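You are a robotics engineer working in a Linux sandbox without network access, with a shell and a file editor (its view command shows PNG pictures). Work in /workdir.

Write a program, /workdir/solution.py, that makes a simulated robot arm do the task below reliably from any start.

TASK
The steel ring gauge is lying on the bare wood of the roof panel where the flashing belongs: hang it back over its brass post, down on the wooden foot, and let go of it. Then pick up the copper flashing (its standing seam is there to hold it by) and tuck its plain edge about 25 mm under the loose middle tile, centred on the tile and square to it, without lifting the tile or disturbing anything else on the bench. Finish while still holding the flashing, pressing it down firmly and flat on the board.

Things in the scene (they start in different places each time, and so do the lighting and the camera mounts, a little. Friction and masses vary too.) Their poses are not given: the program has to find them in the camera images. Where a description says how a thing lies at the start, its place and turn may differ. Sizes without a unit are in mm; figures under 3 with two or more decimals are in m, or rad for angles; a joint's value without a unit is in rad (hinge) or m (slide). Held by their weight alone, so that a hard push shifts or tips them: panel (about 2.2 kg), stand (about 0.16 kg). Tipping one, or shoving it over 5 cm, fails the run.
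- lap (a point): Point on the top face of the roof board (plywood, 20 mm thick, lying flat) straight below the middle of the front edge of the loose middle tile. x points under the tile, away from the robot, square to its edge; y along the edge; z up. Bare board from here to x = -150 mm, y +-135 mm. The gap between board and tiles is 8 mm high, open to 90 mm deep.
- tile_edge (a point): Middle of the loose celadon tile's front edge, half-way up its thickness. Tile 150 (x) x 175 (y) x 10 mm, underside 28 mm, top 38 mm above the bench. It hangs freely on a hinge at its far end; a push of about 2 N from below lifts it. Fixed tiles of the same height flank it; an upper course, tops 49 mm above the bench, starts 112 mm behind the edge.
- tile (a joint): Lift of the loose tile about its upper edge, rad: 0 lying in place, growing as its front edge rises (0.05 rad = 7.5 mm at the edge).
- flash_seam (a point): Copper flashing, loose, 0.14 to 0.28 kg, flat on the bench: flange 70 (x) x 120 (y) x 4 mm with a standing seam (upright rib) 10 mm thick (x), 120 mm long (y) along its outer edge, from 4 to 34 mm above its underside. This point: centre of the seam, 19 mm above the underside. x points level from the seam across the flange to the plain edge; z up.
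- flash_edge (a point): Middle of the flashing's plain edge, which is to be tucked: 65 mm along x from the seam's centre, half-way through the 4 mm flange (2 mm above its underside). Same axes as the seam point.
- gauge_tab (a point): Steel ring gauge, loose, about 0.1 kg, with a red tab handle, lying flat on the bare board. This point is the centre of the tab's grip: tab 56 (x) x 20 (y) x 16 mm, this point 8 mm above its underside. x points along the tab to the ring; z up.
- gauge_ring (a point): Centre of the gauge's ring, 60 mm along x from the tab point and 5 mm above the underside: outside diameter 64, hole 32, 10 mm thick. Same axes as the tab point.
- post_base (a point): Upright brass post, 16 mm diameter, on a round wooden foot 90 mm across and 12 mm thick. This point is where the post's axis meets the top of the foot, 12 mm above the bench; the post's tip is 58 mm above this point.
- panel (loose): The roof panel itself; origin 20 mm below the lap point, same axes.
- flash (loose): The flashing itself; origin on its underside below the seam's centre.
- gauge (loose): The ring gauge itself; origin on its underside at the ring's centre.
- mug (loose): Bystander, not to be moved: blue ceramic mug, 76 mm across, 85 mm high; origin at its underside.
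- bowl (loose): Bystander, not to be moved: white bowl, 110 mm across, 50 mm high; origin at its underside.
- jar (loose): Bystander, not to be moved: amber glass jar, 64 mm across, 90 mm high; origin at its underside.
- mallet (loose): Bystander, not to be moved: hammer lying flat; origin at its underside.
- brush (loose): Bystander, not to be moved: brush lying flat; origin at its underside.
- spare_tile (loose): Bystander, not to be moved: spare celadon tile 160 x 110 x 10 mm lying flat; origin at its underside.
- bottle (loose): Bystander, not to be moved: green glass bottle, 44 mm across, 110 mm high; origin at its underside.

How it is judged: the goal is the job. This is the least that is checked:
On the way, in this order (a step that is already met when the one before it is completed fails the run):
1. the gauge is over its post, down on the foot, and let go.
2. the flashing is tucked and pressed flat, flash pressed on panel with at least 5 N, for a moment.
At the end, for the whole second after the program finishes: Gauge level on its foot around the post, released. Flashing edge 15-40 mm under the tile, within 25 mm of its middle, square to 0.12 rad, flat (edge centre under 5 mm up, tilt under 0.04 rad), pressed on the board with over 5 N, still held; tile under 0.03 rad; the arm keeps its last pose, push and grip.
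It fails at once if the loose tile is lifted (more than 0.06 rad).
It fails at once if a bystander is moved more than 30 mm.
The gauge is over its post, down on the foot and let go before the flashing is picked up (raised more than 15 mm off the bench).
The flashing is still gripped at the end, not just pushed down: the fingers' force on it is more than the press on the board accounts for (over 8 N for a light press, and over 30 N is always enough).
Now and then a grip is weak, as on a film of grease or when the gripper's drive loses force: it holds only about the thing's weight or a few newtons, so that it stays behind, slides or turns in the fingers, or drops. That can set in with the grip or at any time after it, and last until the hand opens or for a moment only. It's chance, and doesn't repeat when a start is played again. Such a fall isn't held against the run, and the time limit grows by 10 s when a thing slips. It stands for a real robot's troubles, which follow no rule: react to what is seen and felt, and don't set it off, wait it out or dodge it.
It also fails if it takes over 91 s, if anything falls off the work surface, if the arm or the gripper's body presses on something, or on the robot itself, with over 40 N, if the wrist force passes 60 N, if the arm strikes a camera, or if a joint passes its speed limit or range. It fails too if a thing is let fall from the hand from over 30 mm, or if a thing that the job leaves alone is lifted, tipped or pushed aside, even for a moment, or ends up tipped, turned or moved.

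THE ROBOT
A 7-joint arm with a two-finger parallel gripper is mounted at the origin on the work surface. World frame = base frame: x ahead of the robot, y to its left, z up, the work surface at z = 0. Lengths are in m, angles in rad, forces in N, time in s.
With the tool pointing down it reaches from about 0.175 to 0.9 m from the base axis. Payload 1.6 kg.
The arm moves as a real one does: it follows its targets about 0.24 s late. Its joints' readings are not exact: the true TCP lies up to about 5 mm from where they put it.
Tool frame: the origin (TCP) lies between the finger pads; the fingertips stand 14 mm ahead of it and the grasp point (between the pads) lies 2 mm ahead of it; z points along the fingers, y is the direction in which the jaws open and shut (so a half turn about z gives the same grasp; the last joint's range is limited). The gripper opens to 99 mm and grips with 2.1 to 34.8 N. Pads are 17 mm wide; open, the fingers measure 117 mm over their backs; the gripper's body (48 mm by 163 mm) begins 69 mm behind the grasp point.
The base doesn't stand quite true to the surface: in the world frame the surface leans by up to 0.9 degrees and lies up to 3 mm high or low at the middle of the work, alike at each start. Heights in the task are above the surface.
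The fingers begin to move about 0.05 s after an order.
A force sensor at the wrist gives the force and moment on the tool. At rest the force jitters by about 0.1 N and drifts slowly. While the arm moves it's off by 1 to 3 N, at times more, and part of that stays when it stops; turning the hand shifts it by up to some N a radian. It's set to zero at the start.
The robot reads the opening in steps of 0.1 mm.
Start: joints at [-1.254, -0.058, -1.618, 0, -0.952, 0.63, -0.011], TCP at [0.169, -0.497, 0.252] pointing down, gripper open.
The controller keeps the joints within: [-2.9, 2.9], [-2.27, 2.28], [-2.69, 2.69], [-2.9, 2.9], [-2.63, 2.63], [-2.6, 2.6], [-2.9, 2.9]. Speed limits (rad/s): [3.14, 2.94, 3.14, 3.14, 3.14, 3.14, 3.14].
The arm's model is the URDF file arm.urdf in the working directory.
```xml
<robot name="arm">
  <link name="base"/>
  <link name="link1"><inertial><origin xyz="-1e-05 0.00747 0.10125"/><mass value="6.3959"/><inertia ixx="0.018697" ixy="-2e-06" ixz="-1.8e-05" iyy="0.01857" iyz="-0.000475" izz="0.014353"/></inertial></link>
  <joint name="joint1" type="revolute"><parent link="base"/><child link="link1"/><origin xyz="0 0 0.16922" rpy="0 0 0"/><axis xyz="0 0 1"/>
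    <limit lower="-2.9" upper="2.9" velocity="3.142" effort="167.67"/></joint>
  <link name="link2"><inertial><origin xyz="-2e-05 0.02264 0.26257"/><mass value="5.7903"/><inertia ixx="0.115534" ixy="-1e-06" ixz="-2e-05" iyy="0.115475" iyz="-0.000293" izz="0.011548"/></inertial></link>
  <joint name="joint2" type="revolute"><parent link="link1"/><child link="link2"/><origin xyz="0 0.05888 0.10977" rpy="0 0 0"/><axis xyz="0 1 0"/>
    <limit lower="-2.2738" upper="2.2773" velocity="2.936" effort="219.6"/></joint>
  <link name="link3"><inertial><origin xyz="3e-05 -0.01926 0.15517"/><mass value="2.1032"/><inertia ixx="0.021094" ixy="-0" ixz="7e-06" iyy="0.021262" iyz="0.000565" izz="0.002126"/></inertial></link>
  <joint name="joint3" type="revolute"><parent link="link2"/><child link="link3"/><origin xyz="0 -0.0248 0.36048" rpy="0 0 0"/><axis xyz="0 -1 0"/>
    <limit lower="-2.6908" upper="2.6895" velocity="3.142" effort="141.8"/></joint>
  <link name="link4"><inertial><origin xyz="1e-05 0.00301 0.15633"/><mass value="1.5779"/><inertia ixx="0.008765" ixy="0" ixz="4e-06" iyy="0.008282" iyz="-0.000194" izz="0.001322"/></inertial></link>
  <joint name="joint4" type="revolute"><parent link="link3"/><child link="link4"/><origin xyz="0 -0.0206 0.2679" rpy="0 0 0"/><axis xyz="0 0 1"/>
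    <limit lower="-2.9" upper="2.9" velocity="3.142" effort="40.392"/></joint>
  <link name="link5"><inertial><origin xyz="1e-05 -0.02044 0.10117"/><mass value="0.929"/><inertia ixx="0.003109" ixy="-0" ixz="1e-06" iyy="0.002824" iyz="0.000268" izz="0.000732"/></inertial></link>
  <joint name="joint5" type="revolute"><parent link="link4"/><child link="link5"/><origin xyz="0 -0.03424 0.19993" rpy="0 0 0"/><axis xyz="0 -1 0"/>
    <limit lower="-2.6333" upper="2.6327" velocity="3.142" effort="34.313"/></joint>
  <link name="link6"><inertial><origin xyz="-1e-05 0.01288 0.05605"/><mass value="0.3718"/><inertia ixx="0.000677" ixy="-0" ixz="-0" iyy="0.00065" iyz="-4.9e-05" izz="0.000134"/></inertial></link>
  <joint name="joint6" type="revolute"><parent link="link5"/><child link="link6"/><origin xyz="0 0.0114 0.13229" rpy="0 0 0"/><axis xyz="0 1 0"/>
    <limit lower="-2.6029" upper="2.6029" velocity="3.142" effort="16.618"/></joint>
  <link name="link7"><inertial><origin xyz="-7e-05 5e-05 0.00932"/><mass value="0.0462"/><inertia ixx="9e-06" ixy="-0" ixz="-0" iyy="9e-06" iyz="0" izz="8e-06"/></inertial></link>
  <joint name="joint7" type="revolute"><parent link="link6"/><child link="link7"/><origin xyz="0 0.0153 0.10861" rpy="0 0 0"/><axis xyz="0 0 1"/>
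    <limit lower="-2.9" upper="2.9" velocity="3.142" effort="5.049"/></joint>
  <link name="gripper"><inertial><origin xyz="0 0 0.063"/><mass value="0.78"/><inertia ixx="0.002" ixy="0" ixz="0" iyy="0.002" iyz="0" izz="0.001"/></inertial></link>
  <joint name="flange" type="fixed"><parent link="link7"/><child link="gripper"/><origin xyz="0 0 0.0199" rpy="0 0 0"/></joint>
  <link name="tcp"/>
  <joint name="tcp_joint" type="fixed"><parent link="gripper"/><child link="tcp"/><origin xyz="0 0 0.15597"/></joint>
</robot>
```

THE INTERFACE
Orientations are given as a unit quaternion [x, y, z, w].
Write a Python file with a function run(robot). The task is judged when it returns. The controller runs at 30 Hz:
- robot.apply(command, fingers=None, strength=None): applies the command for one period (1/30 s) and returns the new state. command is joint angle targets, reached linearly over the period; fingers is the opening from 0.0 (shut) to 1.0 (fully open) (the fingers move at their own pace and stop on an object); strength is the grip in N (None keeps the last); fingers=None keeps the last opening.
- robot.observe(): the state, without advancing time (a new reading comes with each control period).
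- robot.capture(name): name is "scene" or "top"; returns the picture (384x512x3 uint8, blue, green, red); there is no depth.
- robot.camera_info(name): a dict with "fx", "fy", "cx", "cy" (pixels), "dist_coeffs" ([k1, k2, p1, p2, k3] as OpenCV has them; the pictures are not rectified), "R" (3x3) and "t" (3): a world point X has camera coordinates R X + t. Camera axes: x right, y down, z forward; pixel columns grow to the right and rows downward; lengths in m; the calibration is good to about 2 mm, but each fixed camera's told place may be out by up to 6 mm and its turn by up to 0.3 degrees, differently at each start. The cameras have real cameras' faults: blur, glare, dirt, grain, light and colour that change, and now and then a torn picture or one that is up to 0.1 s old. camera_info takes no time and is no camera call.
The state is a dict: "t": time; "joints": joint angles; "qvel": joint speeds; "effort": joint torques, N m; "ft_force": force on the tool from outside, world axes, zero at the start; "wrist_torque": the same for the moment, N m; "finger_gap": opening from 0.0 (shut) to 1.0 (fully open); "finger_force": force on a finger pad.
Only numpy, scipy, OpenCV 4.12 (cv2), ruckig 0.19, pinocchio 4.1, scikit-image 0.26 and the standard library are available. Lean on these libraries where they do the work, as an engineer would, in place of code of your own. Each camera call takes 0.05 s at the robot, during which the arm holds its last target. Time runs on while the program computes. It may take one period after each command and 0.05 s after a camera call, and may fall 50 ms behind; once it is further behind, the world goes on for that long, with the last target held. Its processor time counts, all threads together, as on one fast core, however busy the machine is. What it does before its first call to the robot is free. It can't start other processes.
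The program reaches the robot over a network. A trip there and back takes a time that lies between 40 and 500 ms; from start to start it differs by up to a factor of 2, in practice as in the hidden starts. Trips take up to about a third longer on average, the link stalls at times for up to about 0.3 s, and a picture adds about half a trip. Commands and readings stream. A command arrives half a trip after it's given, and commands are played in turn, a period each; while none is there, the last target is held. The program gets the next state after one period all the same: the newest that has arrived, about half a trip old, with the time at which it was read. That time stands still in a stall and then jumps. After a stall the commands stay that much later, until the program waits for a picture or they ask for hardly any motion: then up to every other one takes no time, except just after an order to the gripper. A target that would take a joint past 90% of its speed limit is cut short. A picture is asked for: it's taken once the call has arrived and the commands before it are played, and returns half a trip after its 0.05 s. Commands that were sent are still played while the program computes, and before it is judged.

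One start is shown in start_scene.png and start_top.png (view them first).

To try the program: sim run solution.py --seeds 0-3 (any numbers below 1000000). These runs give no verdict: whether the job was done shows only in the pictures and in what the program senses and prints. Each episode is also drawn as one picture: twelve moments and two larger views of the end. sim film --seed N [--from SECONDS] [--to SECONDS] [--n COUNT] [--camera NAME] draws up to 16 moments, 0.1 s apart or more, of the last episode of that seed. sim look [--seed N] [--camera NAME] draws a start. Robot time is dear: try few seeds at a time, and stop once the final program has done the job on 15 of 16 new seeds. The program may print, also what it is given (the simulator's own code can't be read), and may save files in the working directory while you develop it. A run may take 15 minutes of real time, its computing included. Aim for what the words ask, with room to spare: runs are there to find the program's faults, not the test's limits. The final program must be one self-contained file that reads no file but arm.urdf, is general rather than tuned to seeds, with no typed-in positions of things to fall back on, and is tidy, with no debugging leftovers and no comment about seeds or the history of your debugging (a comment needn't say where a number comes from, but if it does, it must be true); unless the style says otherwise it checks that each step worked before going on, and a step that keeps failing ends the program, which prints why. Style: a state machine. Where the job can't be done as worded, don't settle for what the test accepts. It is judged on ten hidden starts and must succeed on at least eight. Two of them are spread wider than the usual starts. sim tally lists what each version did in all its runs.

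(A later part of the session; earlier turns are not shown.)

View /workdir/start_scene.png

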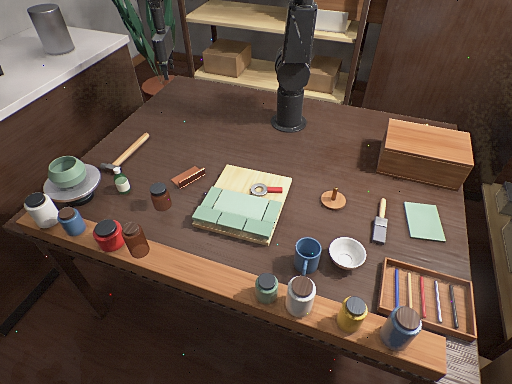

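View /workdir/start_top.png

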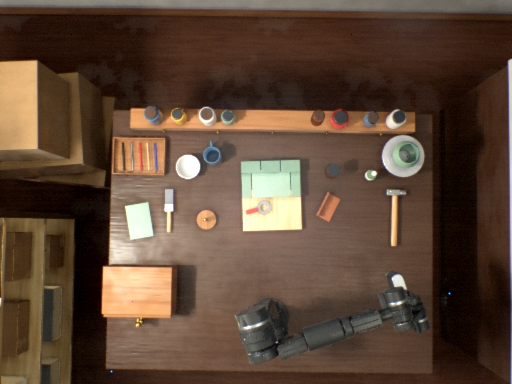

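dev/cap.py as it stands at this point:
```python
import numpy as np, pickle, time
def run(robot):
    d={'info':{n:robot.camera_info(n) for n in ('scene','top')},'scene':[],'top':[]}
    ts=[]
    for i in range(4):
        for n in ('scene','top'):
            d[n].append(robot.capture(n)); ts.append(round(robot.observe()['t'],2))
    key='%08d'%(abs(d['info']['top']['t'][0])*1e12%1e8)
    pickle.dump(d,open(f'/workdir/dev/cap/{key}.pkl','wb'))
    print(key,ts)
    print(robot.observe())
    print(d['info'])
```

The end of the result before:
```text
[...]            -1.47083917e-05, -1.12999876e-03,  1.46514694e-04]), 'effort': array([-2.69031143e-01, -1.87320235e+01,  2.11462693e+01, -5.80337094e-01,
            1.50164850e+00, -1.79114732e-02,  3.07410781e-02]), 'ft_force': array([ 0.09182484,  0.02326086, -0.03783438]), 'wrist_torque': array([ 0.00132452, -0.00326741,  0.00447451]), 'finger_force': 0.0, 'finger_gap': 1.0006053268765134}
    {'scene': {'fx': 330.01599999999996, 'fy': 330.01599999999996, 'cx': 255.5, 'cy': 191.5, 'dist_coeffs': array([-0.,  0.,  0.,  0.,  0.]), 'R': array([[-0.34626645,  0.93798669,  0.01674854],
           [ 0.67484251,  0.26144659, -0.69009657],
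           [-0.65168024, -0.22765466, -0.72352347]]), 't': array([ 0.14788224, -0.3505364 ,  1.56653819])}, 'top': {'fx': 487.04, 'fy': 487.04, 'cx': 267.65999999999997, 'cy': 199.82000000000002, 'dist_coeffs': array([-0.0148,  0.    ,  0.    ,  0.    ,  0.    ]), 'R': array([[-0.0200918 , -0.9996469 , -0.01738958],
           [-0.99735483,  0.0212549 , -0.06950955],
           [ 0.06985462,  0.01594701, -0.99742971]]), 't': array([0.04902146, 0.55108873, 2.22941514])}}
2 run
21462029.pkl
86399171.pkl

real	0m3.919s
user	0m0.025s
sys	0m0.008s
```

```bash
cd /workdir; mv dev/cap/86399171.pkl dev/cap/s0.pkl; mv dev/cap/21462029.pkl dev/cap/s1.pkl; sed -i '/print(robot.observe())/d;/print(d\[/d' dev/cap.py; sim run dev/cap.py --seeds 2-15 > dev/cap.log; grep -A3 '^seed' dev/cap.log | grep -v -e peaks -e printed| paste - - | tee dev/t.txt; awk '{gsub(":","",$2); print "mv dev/cap/"$6".pkl dev/cap/s"$2".pkl"}' dev/t.txt | sh; ls dev/cap pics
```

View /workdir/dev/m_top1.png

```text
seed 2: ran (3.31 s)	    14219198 [0.17, 0.44, 0.7, 0.95, 1.2, 1.46, 1.69, 1.95]
seed 3: ran (2.93 s)	    91132746 [0.15, 0.36, 0.56, 0.77, 0.96, 1.18, 1.38, 1.58]
seed 4: ran (2.67 s)	    68254208 [0.13, 0.28, 0.47, 0.62, 0.82, 0.98, 1.16, 1.32]
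seed 5: ran (3.27 s)	    38670022 [0.18, 0.42, 0.66, 0.9, 1.16, 1.4, 1.65, 1.91]
seed 6: ran (3.31 s)	    54383392 [0.17, 0.41, 0.63, 0.88, 1.23, 1.47, 1.7, 1.94]
seed 7: ran (3.03 s)	    24034727 [0.15, 0.34, 0.54, 0.74, 0.94, 1.14, 1.48, 1.68]
seed 8: ran (2.91 s)	    82463121 [0.17, 0.38, 0.57, 0.77, 0.97, 1.15, 1.37, 1.56]
seed 9: ran (3.04 s)	    48227257 [0.17, 0.38, 0.59, 0.83, 1.04, 1.26, 1.47, 1.68]
seed 10: ran (3.26 s)	    78576227 [0.17, 0.41, 0.64, 0.88, 1.22, 1.44, 1.67, 1.9]
seed 11: ran (3.0 s)	    02366919 [0.15, 0.37, 0.57, 0.8, 1.01, 1.23, 1.43, 1.65]
seed 12: ran (2.74 s)	    94083671 [0.14, 0.33, 0.5, 0.68, 0.86, 1.04, 1.23, 1.4]
seed 13: ran (3.04 s)	    78655572 [0.16, 0.4, 0.62, 0.82, 1.05, 1.26, 1.46, 1.69]
seed 14: ran (3.22 s)	    34385197 [0.17, 0.43, 0.66, 0.92, 1.14, 1.38, 1.62, 1.86]
seed 15: ran (2.83 s)	    65996806 [0.14, 0.34, 0.53, 0.73, 0.91, 1.11, 1.29, 1.48]
dev/cap:
s0.pkl
s1.pkl
s10.pkl
s11.pkl
s12.pkl
s13.pkl
s14.pkl
s15.pkl
s2.pkl
s3.pkl
s4.pkl
s5.pkl
s6.pkl
s7.pkl
s8.pkl
s9.pkl

pics:
look_1.png
look_2.png
look_3.png
```

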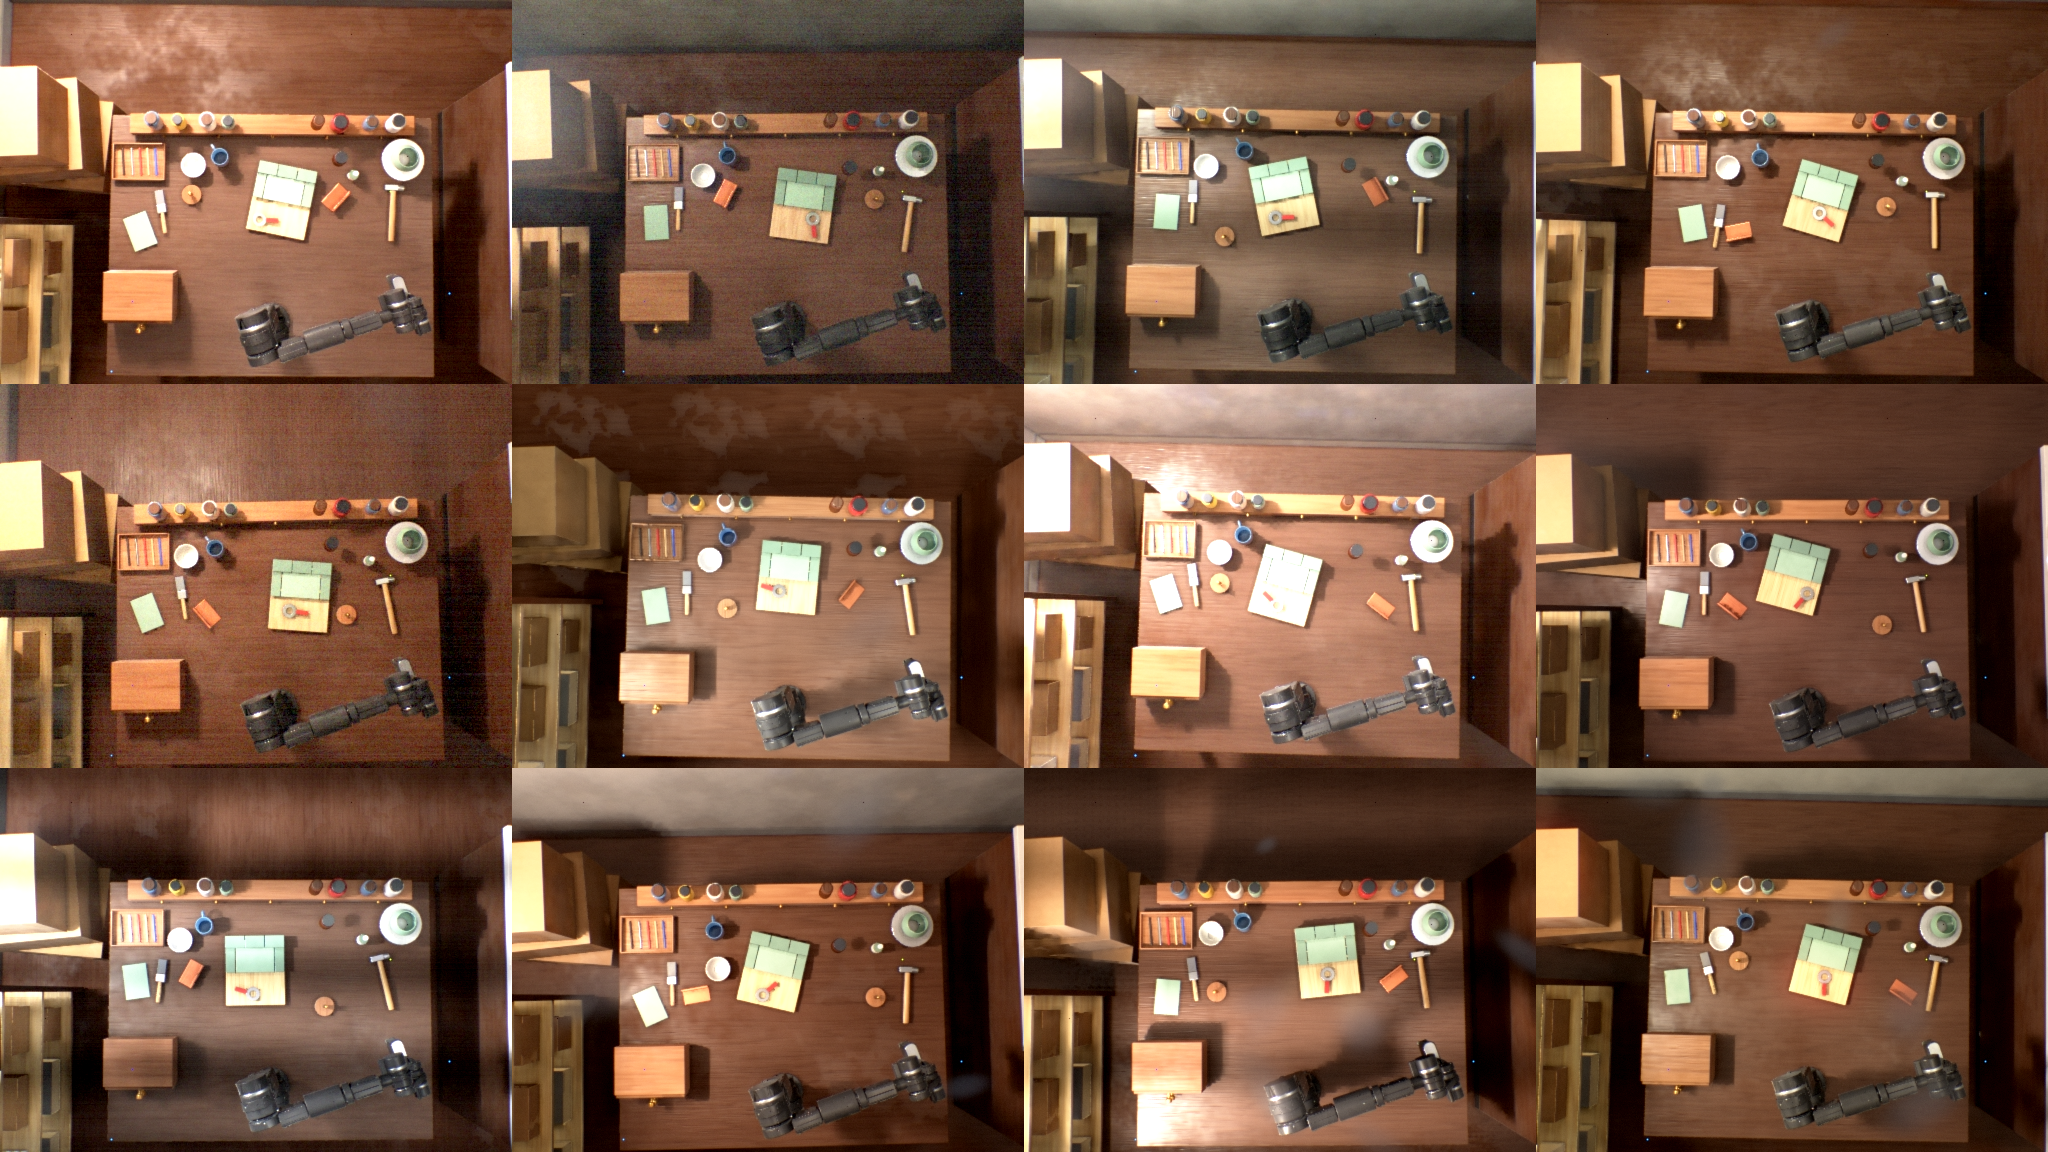

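```bash
cd /workdir; cat > dev/util.py <<'E'
import pickle,cv2,numpy as np
def load(s): return pickle.load(open(f'/workdir/dev/cap/s{s}.pkl','rb'))
def proj(i,P):
    c=P@i['R'].T+i['t']; x=c[...,:2]/c[...,2:]; r=(x**2).sum(-1,keepdims=True); x=x*(1+i['dist_coeffs'][0]*r)
    return x*[i['fx'],i['fy']]+[i['cx'],i['cy']]
def ortho(i,im,z,x0=.2,x1=.85,y0=-.65,y1=.65,r=.0015):
    X,Y=np.meshgrid(np.arange(x1,x0,-r),np.arange(y1,y0,-r),indexing='ij')
    uv=proj(i,np.stack([X,Y,0*X+z],-1)).astype('f4')
    return cv2.remap(im,uv[...,0],uv[...,1],cv2.INTER_CUBIC)
E
cd dev; python3 -c "
from util import *
rows=[]
for s in (3,0,11,9):
    d=load(s); rows.append(np.hstack([ortho(d['info'][n],np.mean(d[n],0).astype('u1'),.02,r=.0013) for n in ('top','scene')]))
    for n in ('top','scene'): i=d['info'][n]; print(-i['R'].T@i['t'],[round(x.mean(),1) for x in d[n]])
cv2.imwrite('v.png',np.vstack(rows))
d=load(3)
cv2.imwrite('w.png',np.vstack([cv2.resize(np.mean(d['scene'],0).astype('u1')[140:260,170:370],None,fx=8,fy=8,interpolation=cv2.INTER_CUBIC),cv2.resize(np.mean(d['top'],0).astype('u1')[145:245,170:370],None,fx=8,fy=8,interpolation=cv2.INTER_CUBIC)]))
"
```

View /workdir/dev/v.png

View /workdir/dev/w.png

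```text
[4.19294288e-01 1.81242253e-03 2.26924200e+00] [np.float64(95.7), np.float64(87.8), np.float64(95.7), np.float64(85.8)]
[1.32419867 0.32135873 0.91473595] [np.float64(93.6), np.float64(92.0), np.float64(94.4), np.float64(93.5)]
[ 0.41253998 -0.00855735  2.24177441] [np.float64(95.4), np.float64(104.6), np.float64(104.2), np.float64(91.3)]
[1.30557248 0.33047232 0.92767781] [np.float64(107.3), np.float64(105.6), np.float64(101.9), np.float64(103.4)]
[ 0.40176617 -0.00654274  2.27334019] [np.float64(186.0), np.float64(164.6), np.float64(167.5), np.float64(163.8)]
[1.30041706 0.34708681 0.91289081] [np.float64(84.5), np.float64(84.5), np.float64(84.5), np.float64(84.5)]
[4.05212609e-01 9.80587105e-04 2.26760087e+00] [np.float64(141.0), np.float64(141.0), np.float64(146.6), np.float64(135.3)]
[1.31331555 0.33785817 0.90054536] [np.float64(103.2), np.float64(103.2), np.float64(103.1), np.float64(103.2)]
```

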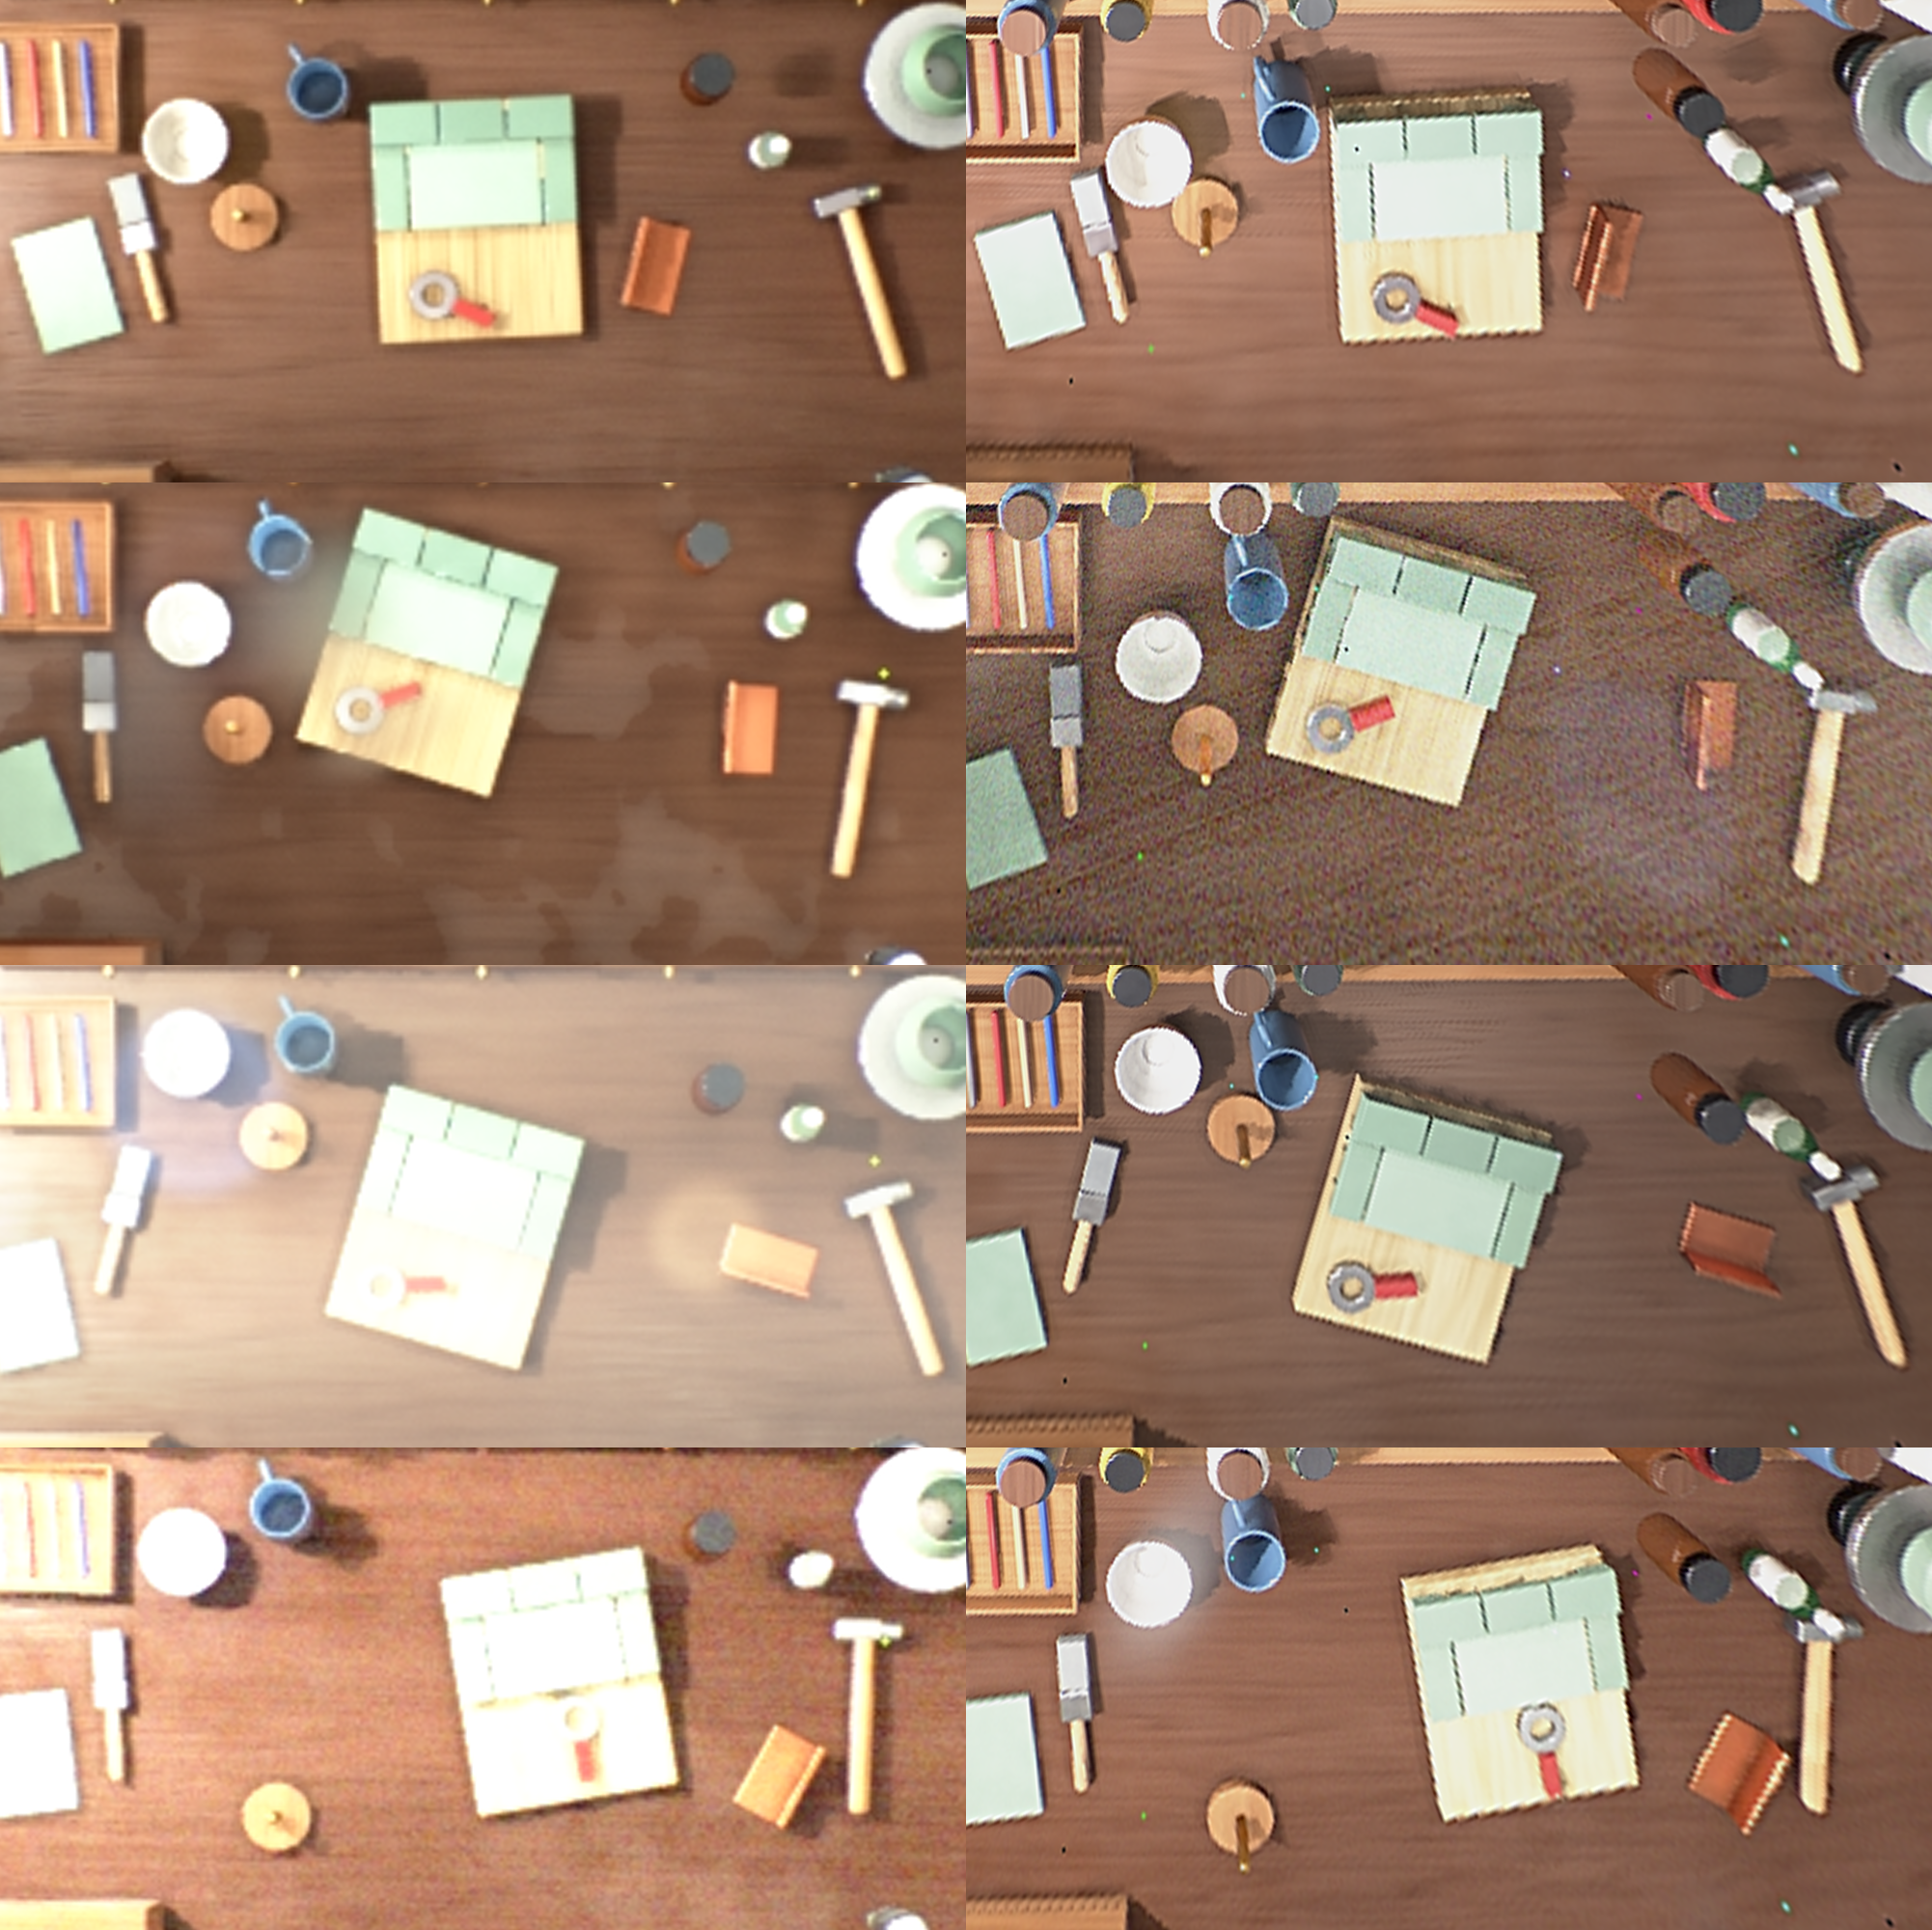

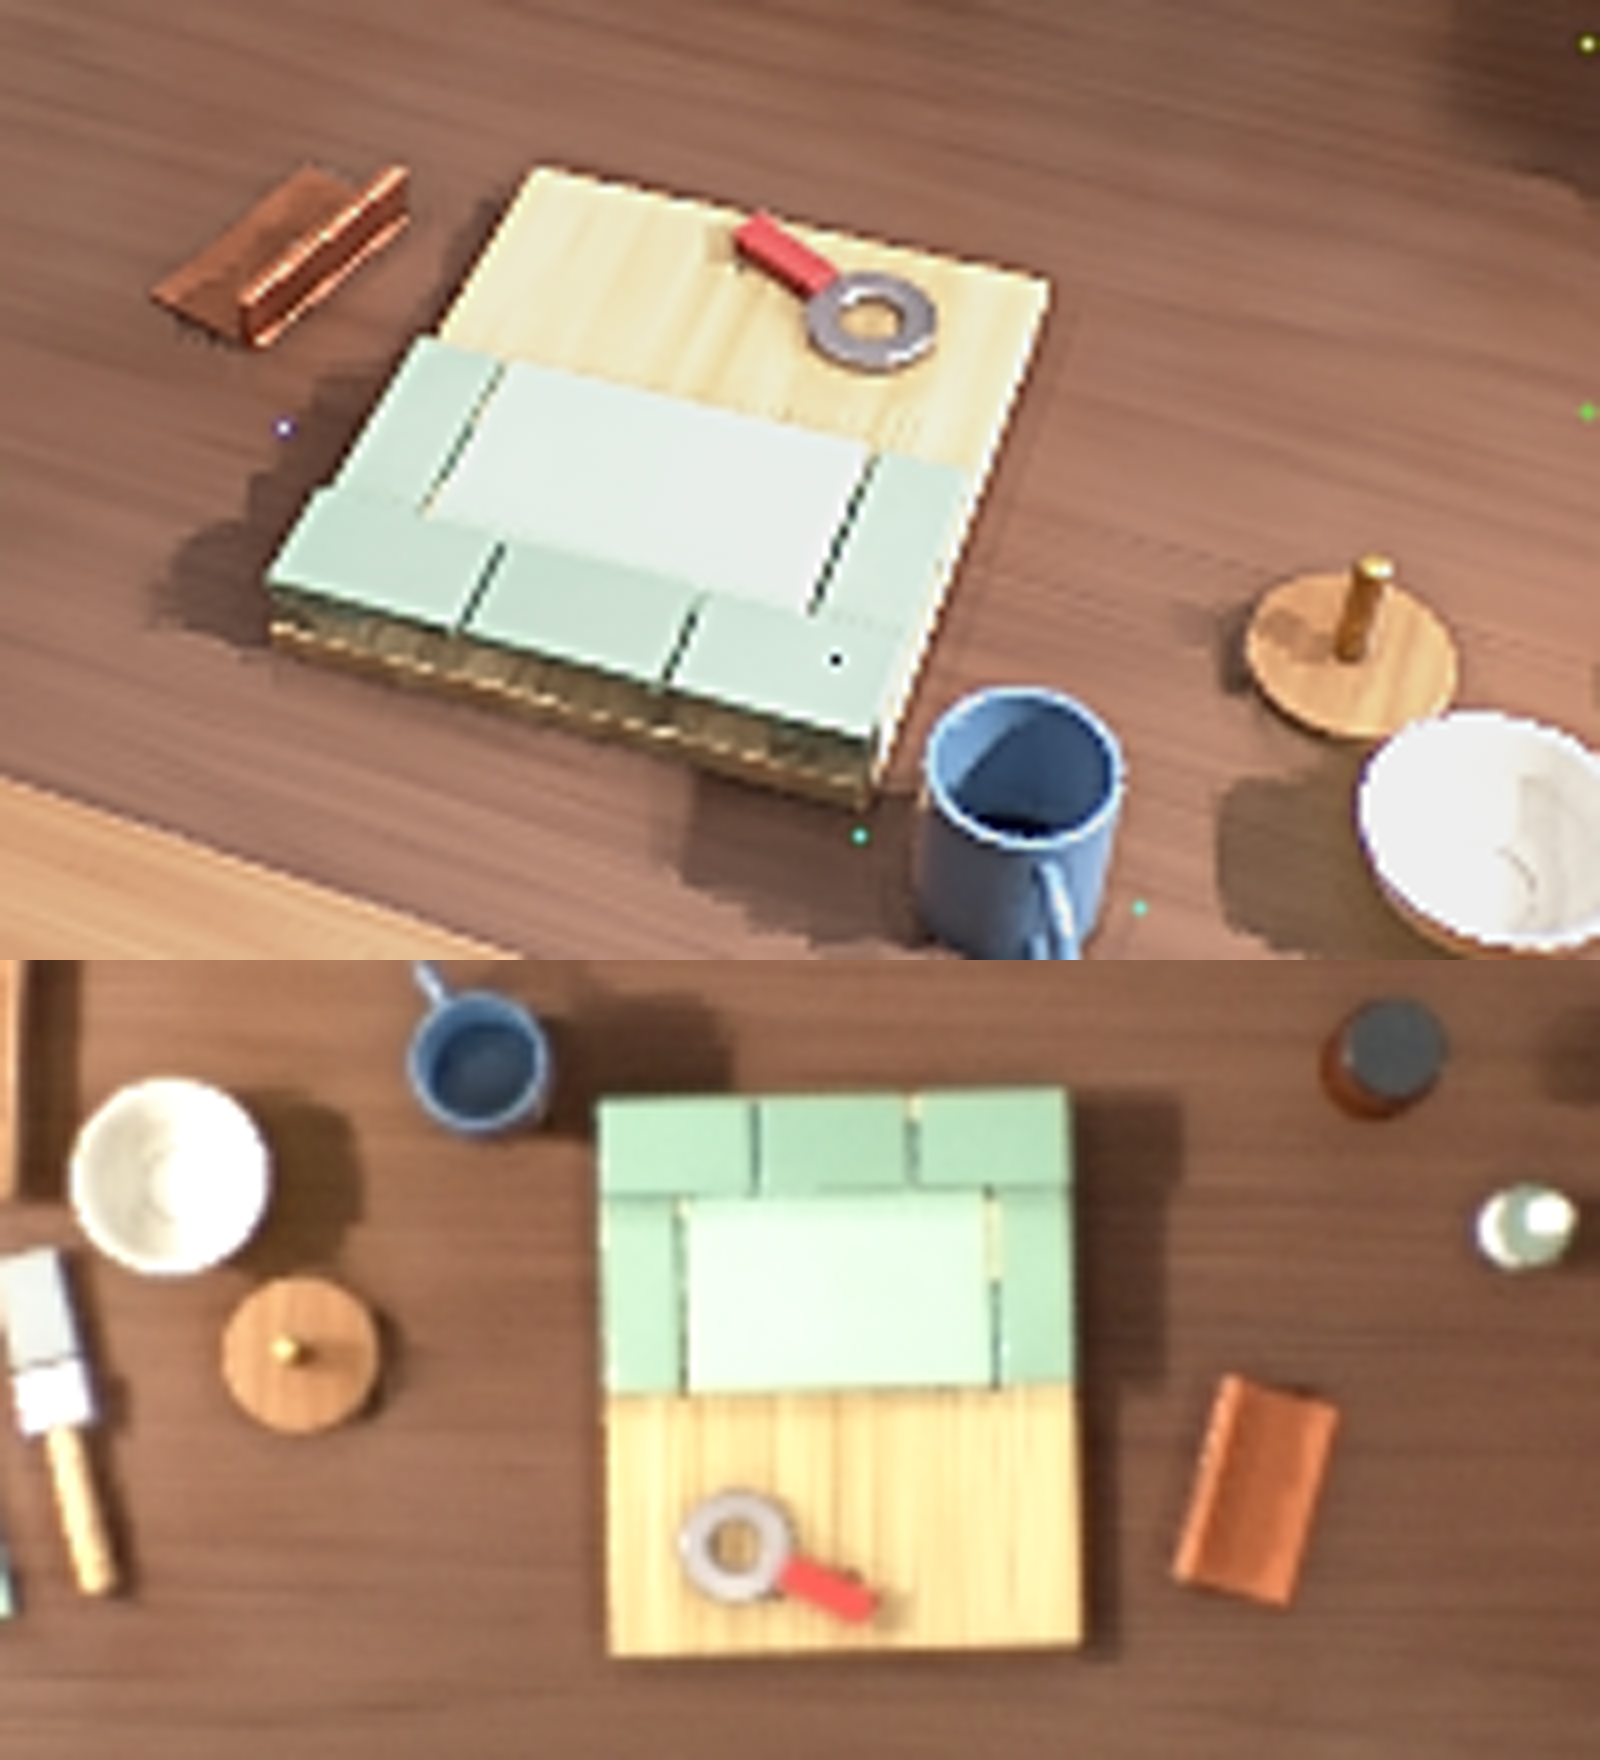

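```bash
cd /workdir/dev; cat > vis.py <<'E'
import itertools
import cv2
import numpy as np
from scipy.spatial.transform import Rotation
from skimage.feature import peak_local_max

cv2.setNumThreads(1)
MM = 1e-3
BENCH_R = np.eye(3)
BENCH_P = np.zeros(3)

# ---------------------------------------------------------------- geometry

def wrap(angle):
    return (angle + np.pi) % (2 * np.pi) - np.pi


def heading(yaw):
    return np.array([np.cos(yaw), np.sin(yaw), 0.0])


def rot_z(yaw):
    return Rotation.from_rotvec(np.multiply.outer(yaw, [0.0, 0.0, 1.0])).as_matrix()


def rotation(pose):
    """Rotation of a pose (x, y, z, yaw, pitch, roll), or of a stack of poses."""
    return Rotation.from_euler("ZYX", pose[..., 3:]).as_matrix()


def make_pose(xyz, yaw=0.0):
    return np.array([*xyz, yaw, 0.0, 0.0])


def to_bench(pose, points):
    return np.asarray(points) @ rotation(pose).T + pose[:3]


def to_local(pose, points):
    return (np.asarray(points) - pose[:3]) @ rotation(pose)


def line(a, b, step=6):
    """Edge samples, one row (point in m, tangent) each, between two points given in mm."""
    a, b = np.array(a, float), np.array(b, float)
    length = np.linalg.norm(b - a)
    n = max(1, round(length / step))
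    points = a + np.outer((np.arange(n) + 0.5) / n, b - a)
    return np.hstack([points * MM, np.tile((b - a) / length, (n, 1))])


def path(*corners, step=6):
    return np.vstack([line(a, b, step) for a, b in zip(corners, corners[1:])])


def rectangle(x0, x1, y, z, step=6):
    return path((x0, -y, z), (x1, -y, z), (x1, y, z), (x0, y, z), (x0, -y, z), step=step)


def circle(radius, z, step=6):
    a = np.linspace(0, 2 * np.pi, round(2 * np.pi * radius / step), endpoint=False)
    c, s, o = np.cos(a), np.sin(a), np.zeros_like(a)
    return np.column_stack([radius * MM * c, radius * MM * s, o + z * MM, -s, c, o])


class Box:
    """Solid block, symmetric in y; sizes in mm."""

    def __init__(self, x0, x1, y, z0, z1):
        self.centre = np.array([x0 + x1, 0, z0 + z1]) * MM / 2
        self.half = np.array([x1 - x0, 2 * y, z1 - z0]) * MM / 2

    def distance(self, p):
        d = np.abs(p - self.centre) - self.half
        return np.linalg.norm(np.maximum(d, 0), axis=-1) + np.minimum(d.max(-1), 0)


class Cylinder:
    """Upright solid cylinder, or a tube if it has a bore; radii and heights in mm."""

    def __init__(self, radius, z0, z1, bore=-np.inf):
        self.radius, self.z0, self.z1, self.bore = radius, z0, z1, bore

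    def distance(self, p):
        r, z = np.hypot(p[..., 0], p[..., 1]) / MM, p[..., 2] / MM
        dr, dz = np.maximum(r - self.radius, self.bore - r), np.maximum(self.z0 - z, z - self.z1)
        return MM * (np.hypot(np.maximum(dr, 0), np.maximum(dz, 0)) + np.minimum(np.maximum(dr, dz), 0))

    def flanks(self, eye):
        """The two upright outline edges seen from `eye`."""
        side = self.radius * np.array([-eye[1], eye[0]]) / np.hypot(*eye[:2])
        return np.vstack([line((*s, self.z0), (*s, self.z1)) for s in (side, -side)])


class Model:
    """A thing's solids, its edges, and patches (points in mm) at which its colour is read."""

    def __init__(self, solids, edges, patch, yaws=(0.0,)):
        self.solids, self.edges, self.yaws = solids, np.vstack(edges), yaws
        self.patch = np.array(list(patch)) * MM

    def distance(self, pose, points):
        local = to_local(pose, points)
        return np.min([s.distance(local) for s in self.solids], axis=0)

    def visible_edges(self, pose, eye, blockers=()):
        """Edge samples that neither the thing itself nor the (model, pose) blockers hide."""
        local_eye = to_local(pose, eye)
        edges = np.vstack([self.edges] + [s.flanks(local_eye) for s in self.solids if isinstance(s, Cylinder)])
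        sight = local_eye / np.linalg.norm(local_eye)
        edges = edges[np.abs(edges[:, 3:] @ sight) < 0.9]
        rays = to_bench(pose, edges[:, None, :3] + np.outer(np.geomspace(2 * MM, 0.3, 36), sight))
        free = np.min([m.distance(p, rays) for m, p in [(self, pose), *blockers]], axis=(0, 2))
        return edges[free > -0.3 * MM]


ANY_YAW = np.radians(np.arange(0, 360, 7.5))
PANEL = Model(
    [Box(-150, 170, 135, 0, 20), Box(0, 170, 135, 20, 38), Box(112, 170, 135, 38, 49)],
    [path((0, 135, 20), (-150, 135, 20), (-150, -135, 20), (0, -135, 20), step=12),
     path((112, 135, 38), (0, 135, 38), (0, -135, 38), (112, -135, 38), step=12),
     rectangle(112, 170, 135, 49, step=12)],
    itertools.product((20, 60, 100, 140), (-110, -60, 0, 60, 110), (40,)), np.radians(np.arange(-60, 61, 3)))
GAUGE = Model(
    [Cylinder(32, 0, 10, bore=16), Box(-88, -32, 10, 0, 16)],
    [circle(r, z, 4) for r in (16, 32) for z in (0, 10)] + [rectangle(-88, -32, 10, z, 4) for z in (0, 16)],
    itertools.product(range(-80, -39, 8), (-3, 3), (16,)), ANY_YAW)
FLASH = Model(
    [Box(-5, 65, 60, 0, 4), Box(-5, 5, 60, 0, 34)],
    [rectangle(5, 65, 60, 4), rectangle(-5, 5, 60, 34), line((-5, -60, 0), (-5, 60, 0))]
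    + [line((x, y, 4), (x, y, 34)) for x in (-5, 5) for y in (-60, 60)],
    itertools.product((15, 30, 45, 55), range(-48, 49, 16), (4,)), ANY_YAW)
STAND = Model([Cylinder(45, 0, 12), Cylinder(8, 12, 70)], [circle(45, 12, 4), circle(45, 0, 8), circle(8, 69)],
              circle(30, 12)[:, :3] / MM)
MUG = Model([Cylinder(38, 0, 85)], [circle(38, 85), circle(38, 0)], circle(22, 85)[:, :3] / MM)
BOWL = Model([Cylinder(55, 44, 50), Cylinder(40, 0, 44)], [circle(55, 50)], circle(35, 50)[:, :3] / MM)
JAR = Model([Cylinder(32, 0, 90)], [circle(29, 90), circle(32, 0)], circle(15, 90)[:, :3] / MM)
BOTTLE = Model([Cylinder(22, 0, 75), Cylinder(11, 75, 110)], [circle(22, 0), circle(22, 70), circle(11, 110)], circle(10, 70)[:, :3] / MM)

# ---------------------------------------------------------------- vision

def sample(image, uv):
    uv = np.asarray(uv, np.float32)
    grid = uv.reshape(-1, uv.shape[-2], 2)
    return cv2.remap(image, grid, None, cv2.INTER_LINEAR).reshape(*uv.shape[:-1], -1)


def edge_field(lab, blur):
    """Per pixel: edge strength (0..1) times the cosine and sine of twice the edge's normal angle."""
    light = cv2.GaussianBlur(lab[..., 0], (0, 0), blur)
    colour = cv2.GaussianBlur(lab[..., 1:], (0, 0), 1.4 * blur)
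    image = np.dstack([light, 1.5 * colour])
    gx, gy = (cv2.Scharr(image, cv2.CV_32F, *d, scale=1 / 32) for d in ((1, 0), (0, 1)))
    xx, yy, xy = (cv2.transform(a * b, np.ones((1, 3))) for a, b in ((gx, gx), (gy, gy), (gx, gy)))
    size = np.sqrt(xx + yy) + 1e-6
    gain = 1 / (size * (size + 4.0))
    return np.dstack([(xx - yy) * gain, 2 * xy * gain])


class View:
    """A picture with its calibration, in bench coordinates; `shift` registers it to the other camera."""
    ZOOM = 2

    def __init__(self, info, frames, shift=np.zeros(3)):
        self.info, self.shift = info, shift
        self.R = np.asarray(info["R"]) @ BENCH_R
        self.t = np.asarray(info["R"]) @ BENCH_P + info["t"]
        stack = np.array(frames, np.float32)
        level = stack.mean((1, 2, 3), keepdims=True)
        stack *= level.mean() / level / 255
        image = stack.mean(0)
        if len(frames) > 2:  # without the extremes, a torn frame does no harm
            image = (stack.sum(0) - stack.max(0) - stack.min(0)) / (len(frames) - 2)
        self.lab = cv2.resize(cv2.cvtColor(np.clip(image, 0, 1), cv2.COLOR_BGR2Lab), None,
                              fx=self.ZOOM, fy=self.ZOOM, interpolation=cv2.INTER_CUBIC)
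        self.field = edge_field(self.lab, 1.1)

    @property
    def eye(self):
        return -self.R.T @ self.t - self.shift

    def project(self, points):
        c = (points + self.shift) @ self.R.T + self.t
        x, y = c[..., 0] / c[..., 2], c[..., 1] / c[..., 2]
        k1, k2, p1, p2, k3 = self.info["dist_coeffs"]
        r2 = x * x + y * y
        radial = 1 + r2 * (k1 + r2 * (k2 + r2 * k3))
        u = (x * radial + 2 * p1 * x * y + p2 * (r2 + 2 * x * x)) * self.info["fx"] + self.info["cx"]
        v = (y * radial + 2 * p2 * x * y + p1 * (r2 + 2 * y * y)) * self.info["fy"] + self.info["cy"]
        return (np.stack([u, v], -1) + 0.5) * self.ZOOM - 0.5

    def colour(self, points):
        return np.median(sample(self.lab, self.project(points)), axis=0)

    def support(self, edges, poses):
        """For each pose, how well the edge samples lie on, and along, edges of the picture."""
        turn = rotation(poses).transpose(0, 2, 1)
        points = edges[:, :3] @ turn + poses[:, None, :3]
        uv = self.project(points)
        along = self.project(points + MM * edges[:, 3:] @ turn) - uv
        tx, ty = along[..., 0], along[..., 1]
        seen = sample(self.field, uv)
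        return ((seen[..., 0] * (ty * ty - tx * tx) - seen[..., 1] * 2 * tx * ty) / (tx * tx + ty * ty)).mean(1)


def refine(model, pose, views, reach=8 * MM, blockers=(), rounds=4):
    """Slide and turn a pose on a shrinking grid until it fits the views; returns (pose, support)."""
    edges = [model.visible_edges(pose, v.eye, blockers) for v in views]
    seen = [(v, e) for v, e in zip(views, edges) if len(e) >= 12]
    if not seen:
        return pose, 0.0
    step, turn = 2.5 * MM, (model.yaws[1] - model.yaws[0]) / 2 if len(model.yaws) > 1 else 0.0
    span = round(reach / step)
    for _ in range(rounds):
        slides = step * np.arange(-span, span + 1)
        poses = pose + np.array(list(itertools.product(slides, slides, [0], np.unique([-turn, 0, turn]), [0], [0])))
        support = np.mean([v.support(e, poses) for v, e in seen], axis=0)
        pose = poses[support.argmax()]
        step, turn, span = step * 0.45, turn * 0.6, 2
    return pose, support.max()


class PlanView:
    """The top picture resampled onto the part of the bench that the arm can reach."""
    CELL = 3 * MM

    def __init__(self, top):
        self.top = top
        x, y = np.meshgrid(np.arange(0.1, 0.98, self.CELL), np.arange(-0.72, 0.72, self.CELL), indexing="ij")
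        self.points = np.dstack([x, y, np.zeros_like(x)])
        self.lab = sample(top.lab, top.project(self.points))
        self.field = cv2.GaussianBlur(edge_field(self.lab, 0.9), (0, 0), 0.7)

    def candidates(self, model, count):
        """Level poses at which the model's outline from above matches best."""
        edges = model.visible_edges(np.zeros(6), np.array([1e-3, 0, 1.0]))
        height = np.median(edges[:, 2])
        half = int(np.linalg.norm(edges[:, :2], axis=1).max() / self.CELL) + 2
        maps = []
        for yaw in model.yaws:
            p, t = edges[:, :3] @ rot_z(yaw).T, edges[:, 3:] @ rot_z(yaw).T
            cells = np.rint(p[:, :2] / self.CELL).astype(int) + half
            kernel = np.zeros((2 * half + 1, 2 * half + 1, 2), np.float32)
            kernel[cells[:, 0], cells[:, 1]] = np.column_stack([t[:, 0] ** 2 - t[:, 1] ** 2, -2 * t[:, 0] * t[:, 1]])
            maps.append(cv2.matchTemplate(self.field, kernel, cv2.TM_CCORR))
        maps = np.array(maps)
        poses = []
        for i, j in peak_local_max(maps.max(0), min_distance=4, num_peaks=count, exclude_border=False):
            spot = self.points[i + half, j + half]
            spot = spot + (self.top.eye - spot) * height / self.top.eye[2]
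            poses.append(make_pose([*spot[:2], 0], model.yaws[maps[:, i, j].argmax()]))
        return poses
E
cat > t1.py <<'E'
from util import load
from vis import *
import time,sys
np.set_printoptions(precision=3,suppress=True,linewidth=200)
def draw(v,items,z=2):
    im=(np.clip(cv2.cvtColor(v.lab,cv2.COLOR_Lab2BGR),0,1)*255).astype('u1'); im=cv2.resize(im,None,fx=z,fy=z,interpolation=cv2.INTER_CUBIC)
    for m,p in items:
        for u in (v.project(to_bench(p,m.visible_edges(p,v.eye)[:,:3]))+.5)*z-.5: cv2.circle(im,tuple(int(round(a)) for a in u),1,(255,0,255),-1)
    return im
def crop(im,c,w,h):
    return cv2.getRectSubPix(im,(w,h),(float(round(c[0]))+.5,float(round(c[1]))+.5))
if __name__=='__main__':
  for s in range(16):
    d=load(s); t=time.process_time()
    V=[View(d['info'][n],d[n]) for n in ('top','scene')]
    P=PlanView(V[0]); t1=time.process_time()
    p=P.candidates(PANEL,1)[0]
    a,sa=refine(PANEL,p,V[:1]); b,sb=refine(PANEL,a,V[1:],.03)
    print(s,'panel',a[[0,1,3]],(b-a)[[0,1,3]]*1e3,round(sa,2),round(sb,2),round(t1-t,2),round(time.process_time()-t1,2))
    V[1].shift=(b-a)[:3]
    if s in (0,2,7,9,11):
     for n in 'STAND FLASH'.split():
        m=globals()[n]; r=[refine(m,c+[0,0,0,f,0,0],V,rounds=2) for c in P.candidates(m,12) for f in ([0,np.pi] if n=='FLASH' else [0])]
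        for k in np.argsort([-x[1] for x in r])[:3]:
            c,sc=r[k]; print('    ',n,k,c[[0,1,3]],round(sc,2),[v.colour(to_bench(c,m.patch)).round().astype(int).tolist() for v in V],[v.colour(to_bench(c,circle(110,0)[:,:3])).round().astype(int).tolist() for v in V])
E
python3 t1.py
```

```text
0 panel [ 0.61   0.078 -0.3  ] [-15.391  -4.103  15.708] 0.6 0.58 0.29 0.23
     STAND 0 [0.515 0.333 0.   ] 0.55 [[72, 19, 35], [64, 15, 28]] [[44, 7, 13], [40, 7, 12]]
     STAND 3 [ 0.917 -0.312  0.   ] 0.26 [[54, 33, 19], [47, 18, 24]] [[39, 13, 18], [39, 11, 15]]
     STAND 5 [ 0.767 -0.631  0.   ] 0.26 [[68, -15, 11], [74, -2, 3]] [[47, 11, 16], [70, -1, 5]]
     FLASH 0 [ 0.525 -0.33   4.647] 0.47 [[76, 26, 41], [59, 22, 23]] [[40, 13, 20], [45, 9, 11]]
     FLASH 6 [0.736 0.541 1.636] 0.41 [[74, 15, 32], [72, 10, 20]] [[48, 13, 17], [55, 12, 20]]
     FLASH 7 [0.741 0.541 4.778] 0.36 [[53, 14, 26], [54, 7, 18]] [[49, 13, 18], [52, 11, 16]]
1 panel [ 0.588 -0.054  0.266] [ 12.778 -10.847   9.425] 0.7 0.55 0.07 0.24
2 panel [ 0.575 -0.01  -0.242] [-6.631  8.625  0.   ] 0.63 0.52 0.05 0.23
     STAND 0 [ 0.516 -0.242  0.   ] 0.61 [[59, 21, 42], [70, 14, 33]] [[32, 12, 20], [48, 11, 14]]
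     STAND 1 [0.746 0.244 0.   ] 0.31 [[35, -5, -14], [42, 0, -7]] [[39, 13, 22], [57, 9, 12]]
     STAND 2 [ 0.773 -0.633  0.   ] 0.31 [[30, -12, 11], [62, -2, 1]] [[25, 10, 16], [60, 0, 5]]
     FLASH 4 [0.737 0.541 1.636] 0.44 [[72, 17, 39], [83, 3, 32]] [[56, 15, 23], [60, 11, 19]]
     FLASH 5 [0.738 0.535 4.739] 0.44 [[38, 14, 25], [55, 7, 21]] [[56, 15, 24], [60, 11, 22]]
     FLASH 2 [0.595 0.299 1.99 ] 0.42 [[64, 35, 45], [59, 23, 30]] [[42, 14, 22], [57, 12, 18]]
3 panel [0.544 0.009 0.052] [ 1.653  8.625 11.938] 0.64 0.58 0.06 0.23
4 panel [ 0.585 -0.077 -0.258] [ 2.5   -2.728 16.755] 0.63 0.53 0.05 0.23
5 panel [ 0.576  0.099 -0.131] [-0.734 -4.381  3.77 ] 0.64 0.59 0.06 0.23
6 panel [ 0.578  0.031 -0.075] [3.597 6.147 6.283] 0.63 0.47 0.05 0.23
7 panel [ 0.539 -0.003 -0.157] [-7.728  7.222 -5.655] 0.64 0.59 0.05 0.23
     STAND 0 [ 0.542 -0.424  0.   ] 0.56 [[71, 23, 40], [53, 12, 19]] [[43, 21, 29], [39, 9, 10]]
     STAND 1 [0.741 0.23  0.   ] 0.32 [[46, -3, -16], [33, 1, -6]] [[47, 21, 29], [41, 8, 9]]
     STAND 5 [ 0.771 -0.637  0.   ] 0.3 [[59, -14, 15], [49, -1, 1]] [[42, 18, 26], [55, 0, 4]]
     FLASH 2 [0.571 0.309 2.094] 0.44 [[69, 34, 48], [47, 17, 21]] [[43, 19, 27], [37, 9, 11]]
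     FLASH 16 [0.729 0.534 1.636] 0.43 [[75, 17, 37], [56, 11, 18]] [[55, 20, 28], [46, 10, 14]]
     FLASH 17 [0.736 0.534 4.778] 0.4 [[47, 19, 29], [42, 10, 13]] [[54, 20, 29], [42, 10, 12]]
8 panel [0.583 0.089 0.167] [5.619 0.051 0.   ] 0.64 0.56 0.05 0.23
9 panel [ 0.526 -0.104  0.161] [-6.994  6.403 15.708] 0.62 0.55 0.05 0.24
     STAND 0 [0.351 0.275 0.   ] 0.57 [[97, -8, 36], [74, 13, 33]] [[69, 21, 27], [46, 16, 19]]
     STAND 4 [ 0.771 -0.631  0.   ] 0.3 [[65, -14, 12], [50, 1, 5]] [[49, 13, 15], [53, 1, 4]]
     STAND 2 [ 0.918 -0.312  0.   ] 0.26 [[55, 27, 15], [46, 18, 29]] [[60, 16, 25], [30, 12, 15]]
     FLASH 0 [ 0.397 -0.427  1.047] 0.51 [[86, 7, 44], [55, 31, 35]] [[55, 19, 25], [41, 14, 17]]
     FLASH 9 [0.738 0.536 4.778] 0.44 [[63, 10, 15], [53, 10, 23]] [[88, 8, 21], [57, 11, 19]]
     FLASH 8 [0.738 0.537 1.676] 0.42 [[100, -2, 6], [77, 12, 31]] [[88, 8, 20], [56, 12, 20]]
10 panel [ 0.541 -0.105 -0.215] [ 5.869  3.875 15.708] 0.62 0.52 0.05 0.24
11 panel [ 0.487  0.041 -0.284] [ 6.603 -1.24   9.425] 0.47 0.59 0.05 0.24
     STAND 0 [0.618 0.281 0.   ] 0.57 [[99, -5, 21], [68, 15, 31]] [[79, 8, 11], [47, 10, 13]]
     STAND 5 [ 0.755 -0.633  0.   ] 0.26 [[69, -12, 8], [43, -1, 2]] [[63, 3, 8], [42, 1, 5]]
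     STAND 1 [ 0.903 -0.314  0.   ] 0.24 [[71, 18, 8], [39, 17, 26]] [[69, 9, 14], [24, 8, 10]]
     FLASH 6 [0.719 0.534 1.636] 0.48 [[99, -1, 16], [71, 13, 27]] [[91, 2, 15], [55, 11, 19]]
     FLASH 2 [ 0.426 -0.377  5.995] 0.44 [[95, -3, 27], [43, 21, 23]] [[74, 7, 15], [37, 9, 12]]
     FLASH 7 [0.722 0.534 4.778] 0.44 [[77, 3, 4], [45, 8, 19]] [[91, 3, 16], [50, 11, 18]]
12 panel [ 0.551 -0.036 -0.199] [ 2.778 -1.943  5.655] 0.66 0.47 0.06 0.24
13 panel [ 0.52  -0.073 -0.141] [-5.869  0.897 -9.425] 0.6 0.56 0.05 0.24
14 panel [0.542 0.056 0.221] [ 2.385  0.228 -9.425] 0.65 0.54 0.06 0.27
15 panel [ 0.529 -0.026 -0.278] [ 7.778 -0.051  3.77 ] 0.64 0.54 0.07 0.27
```

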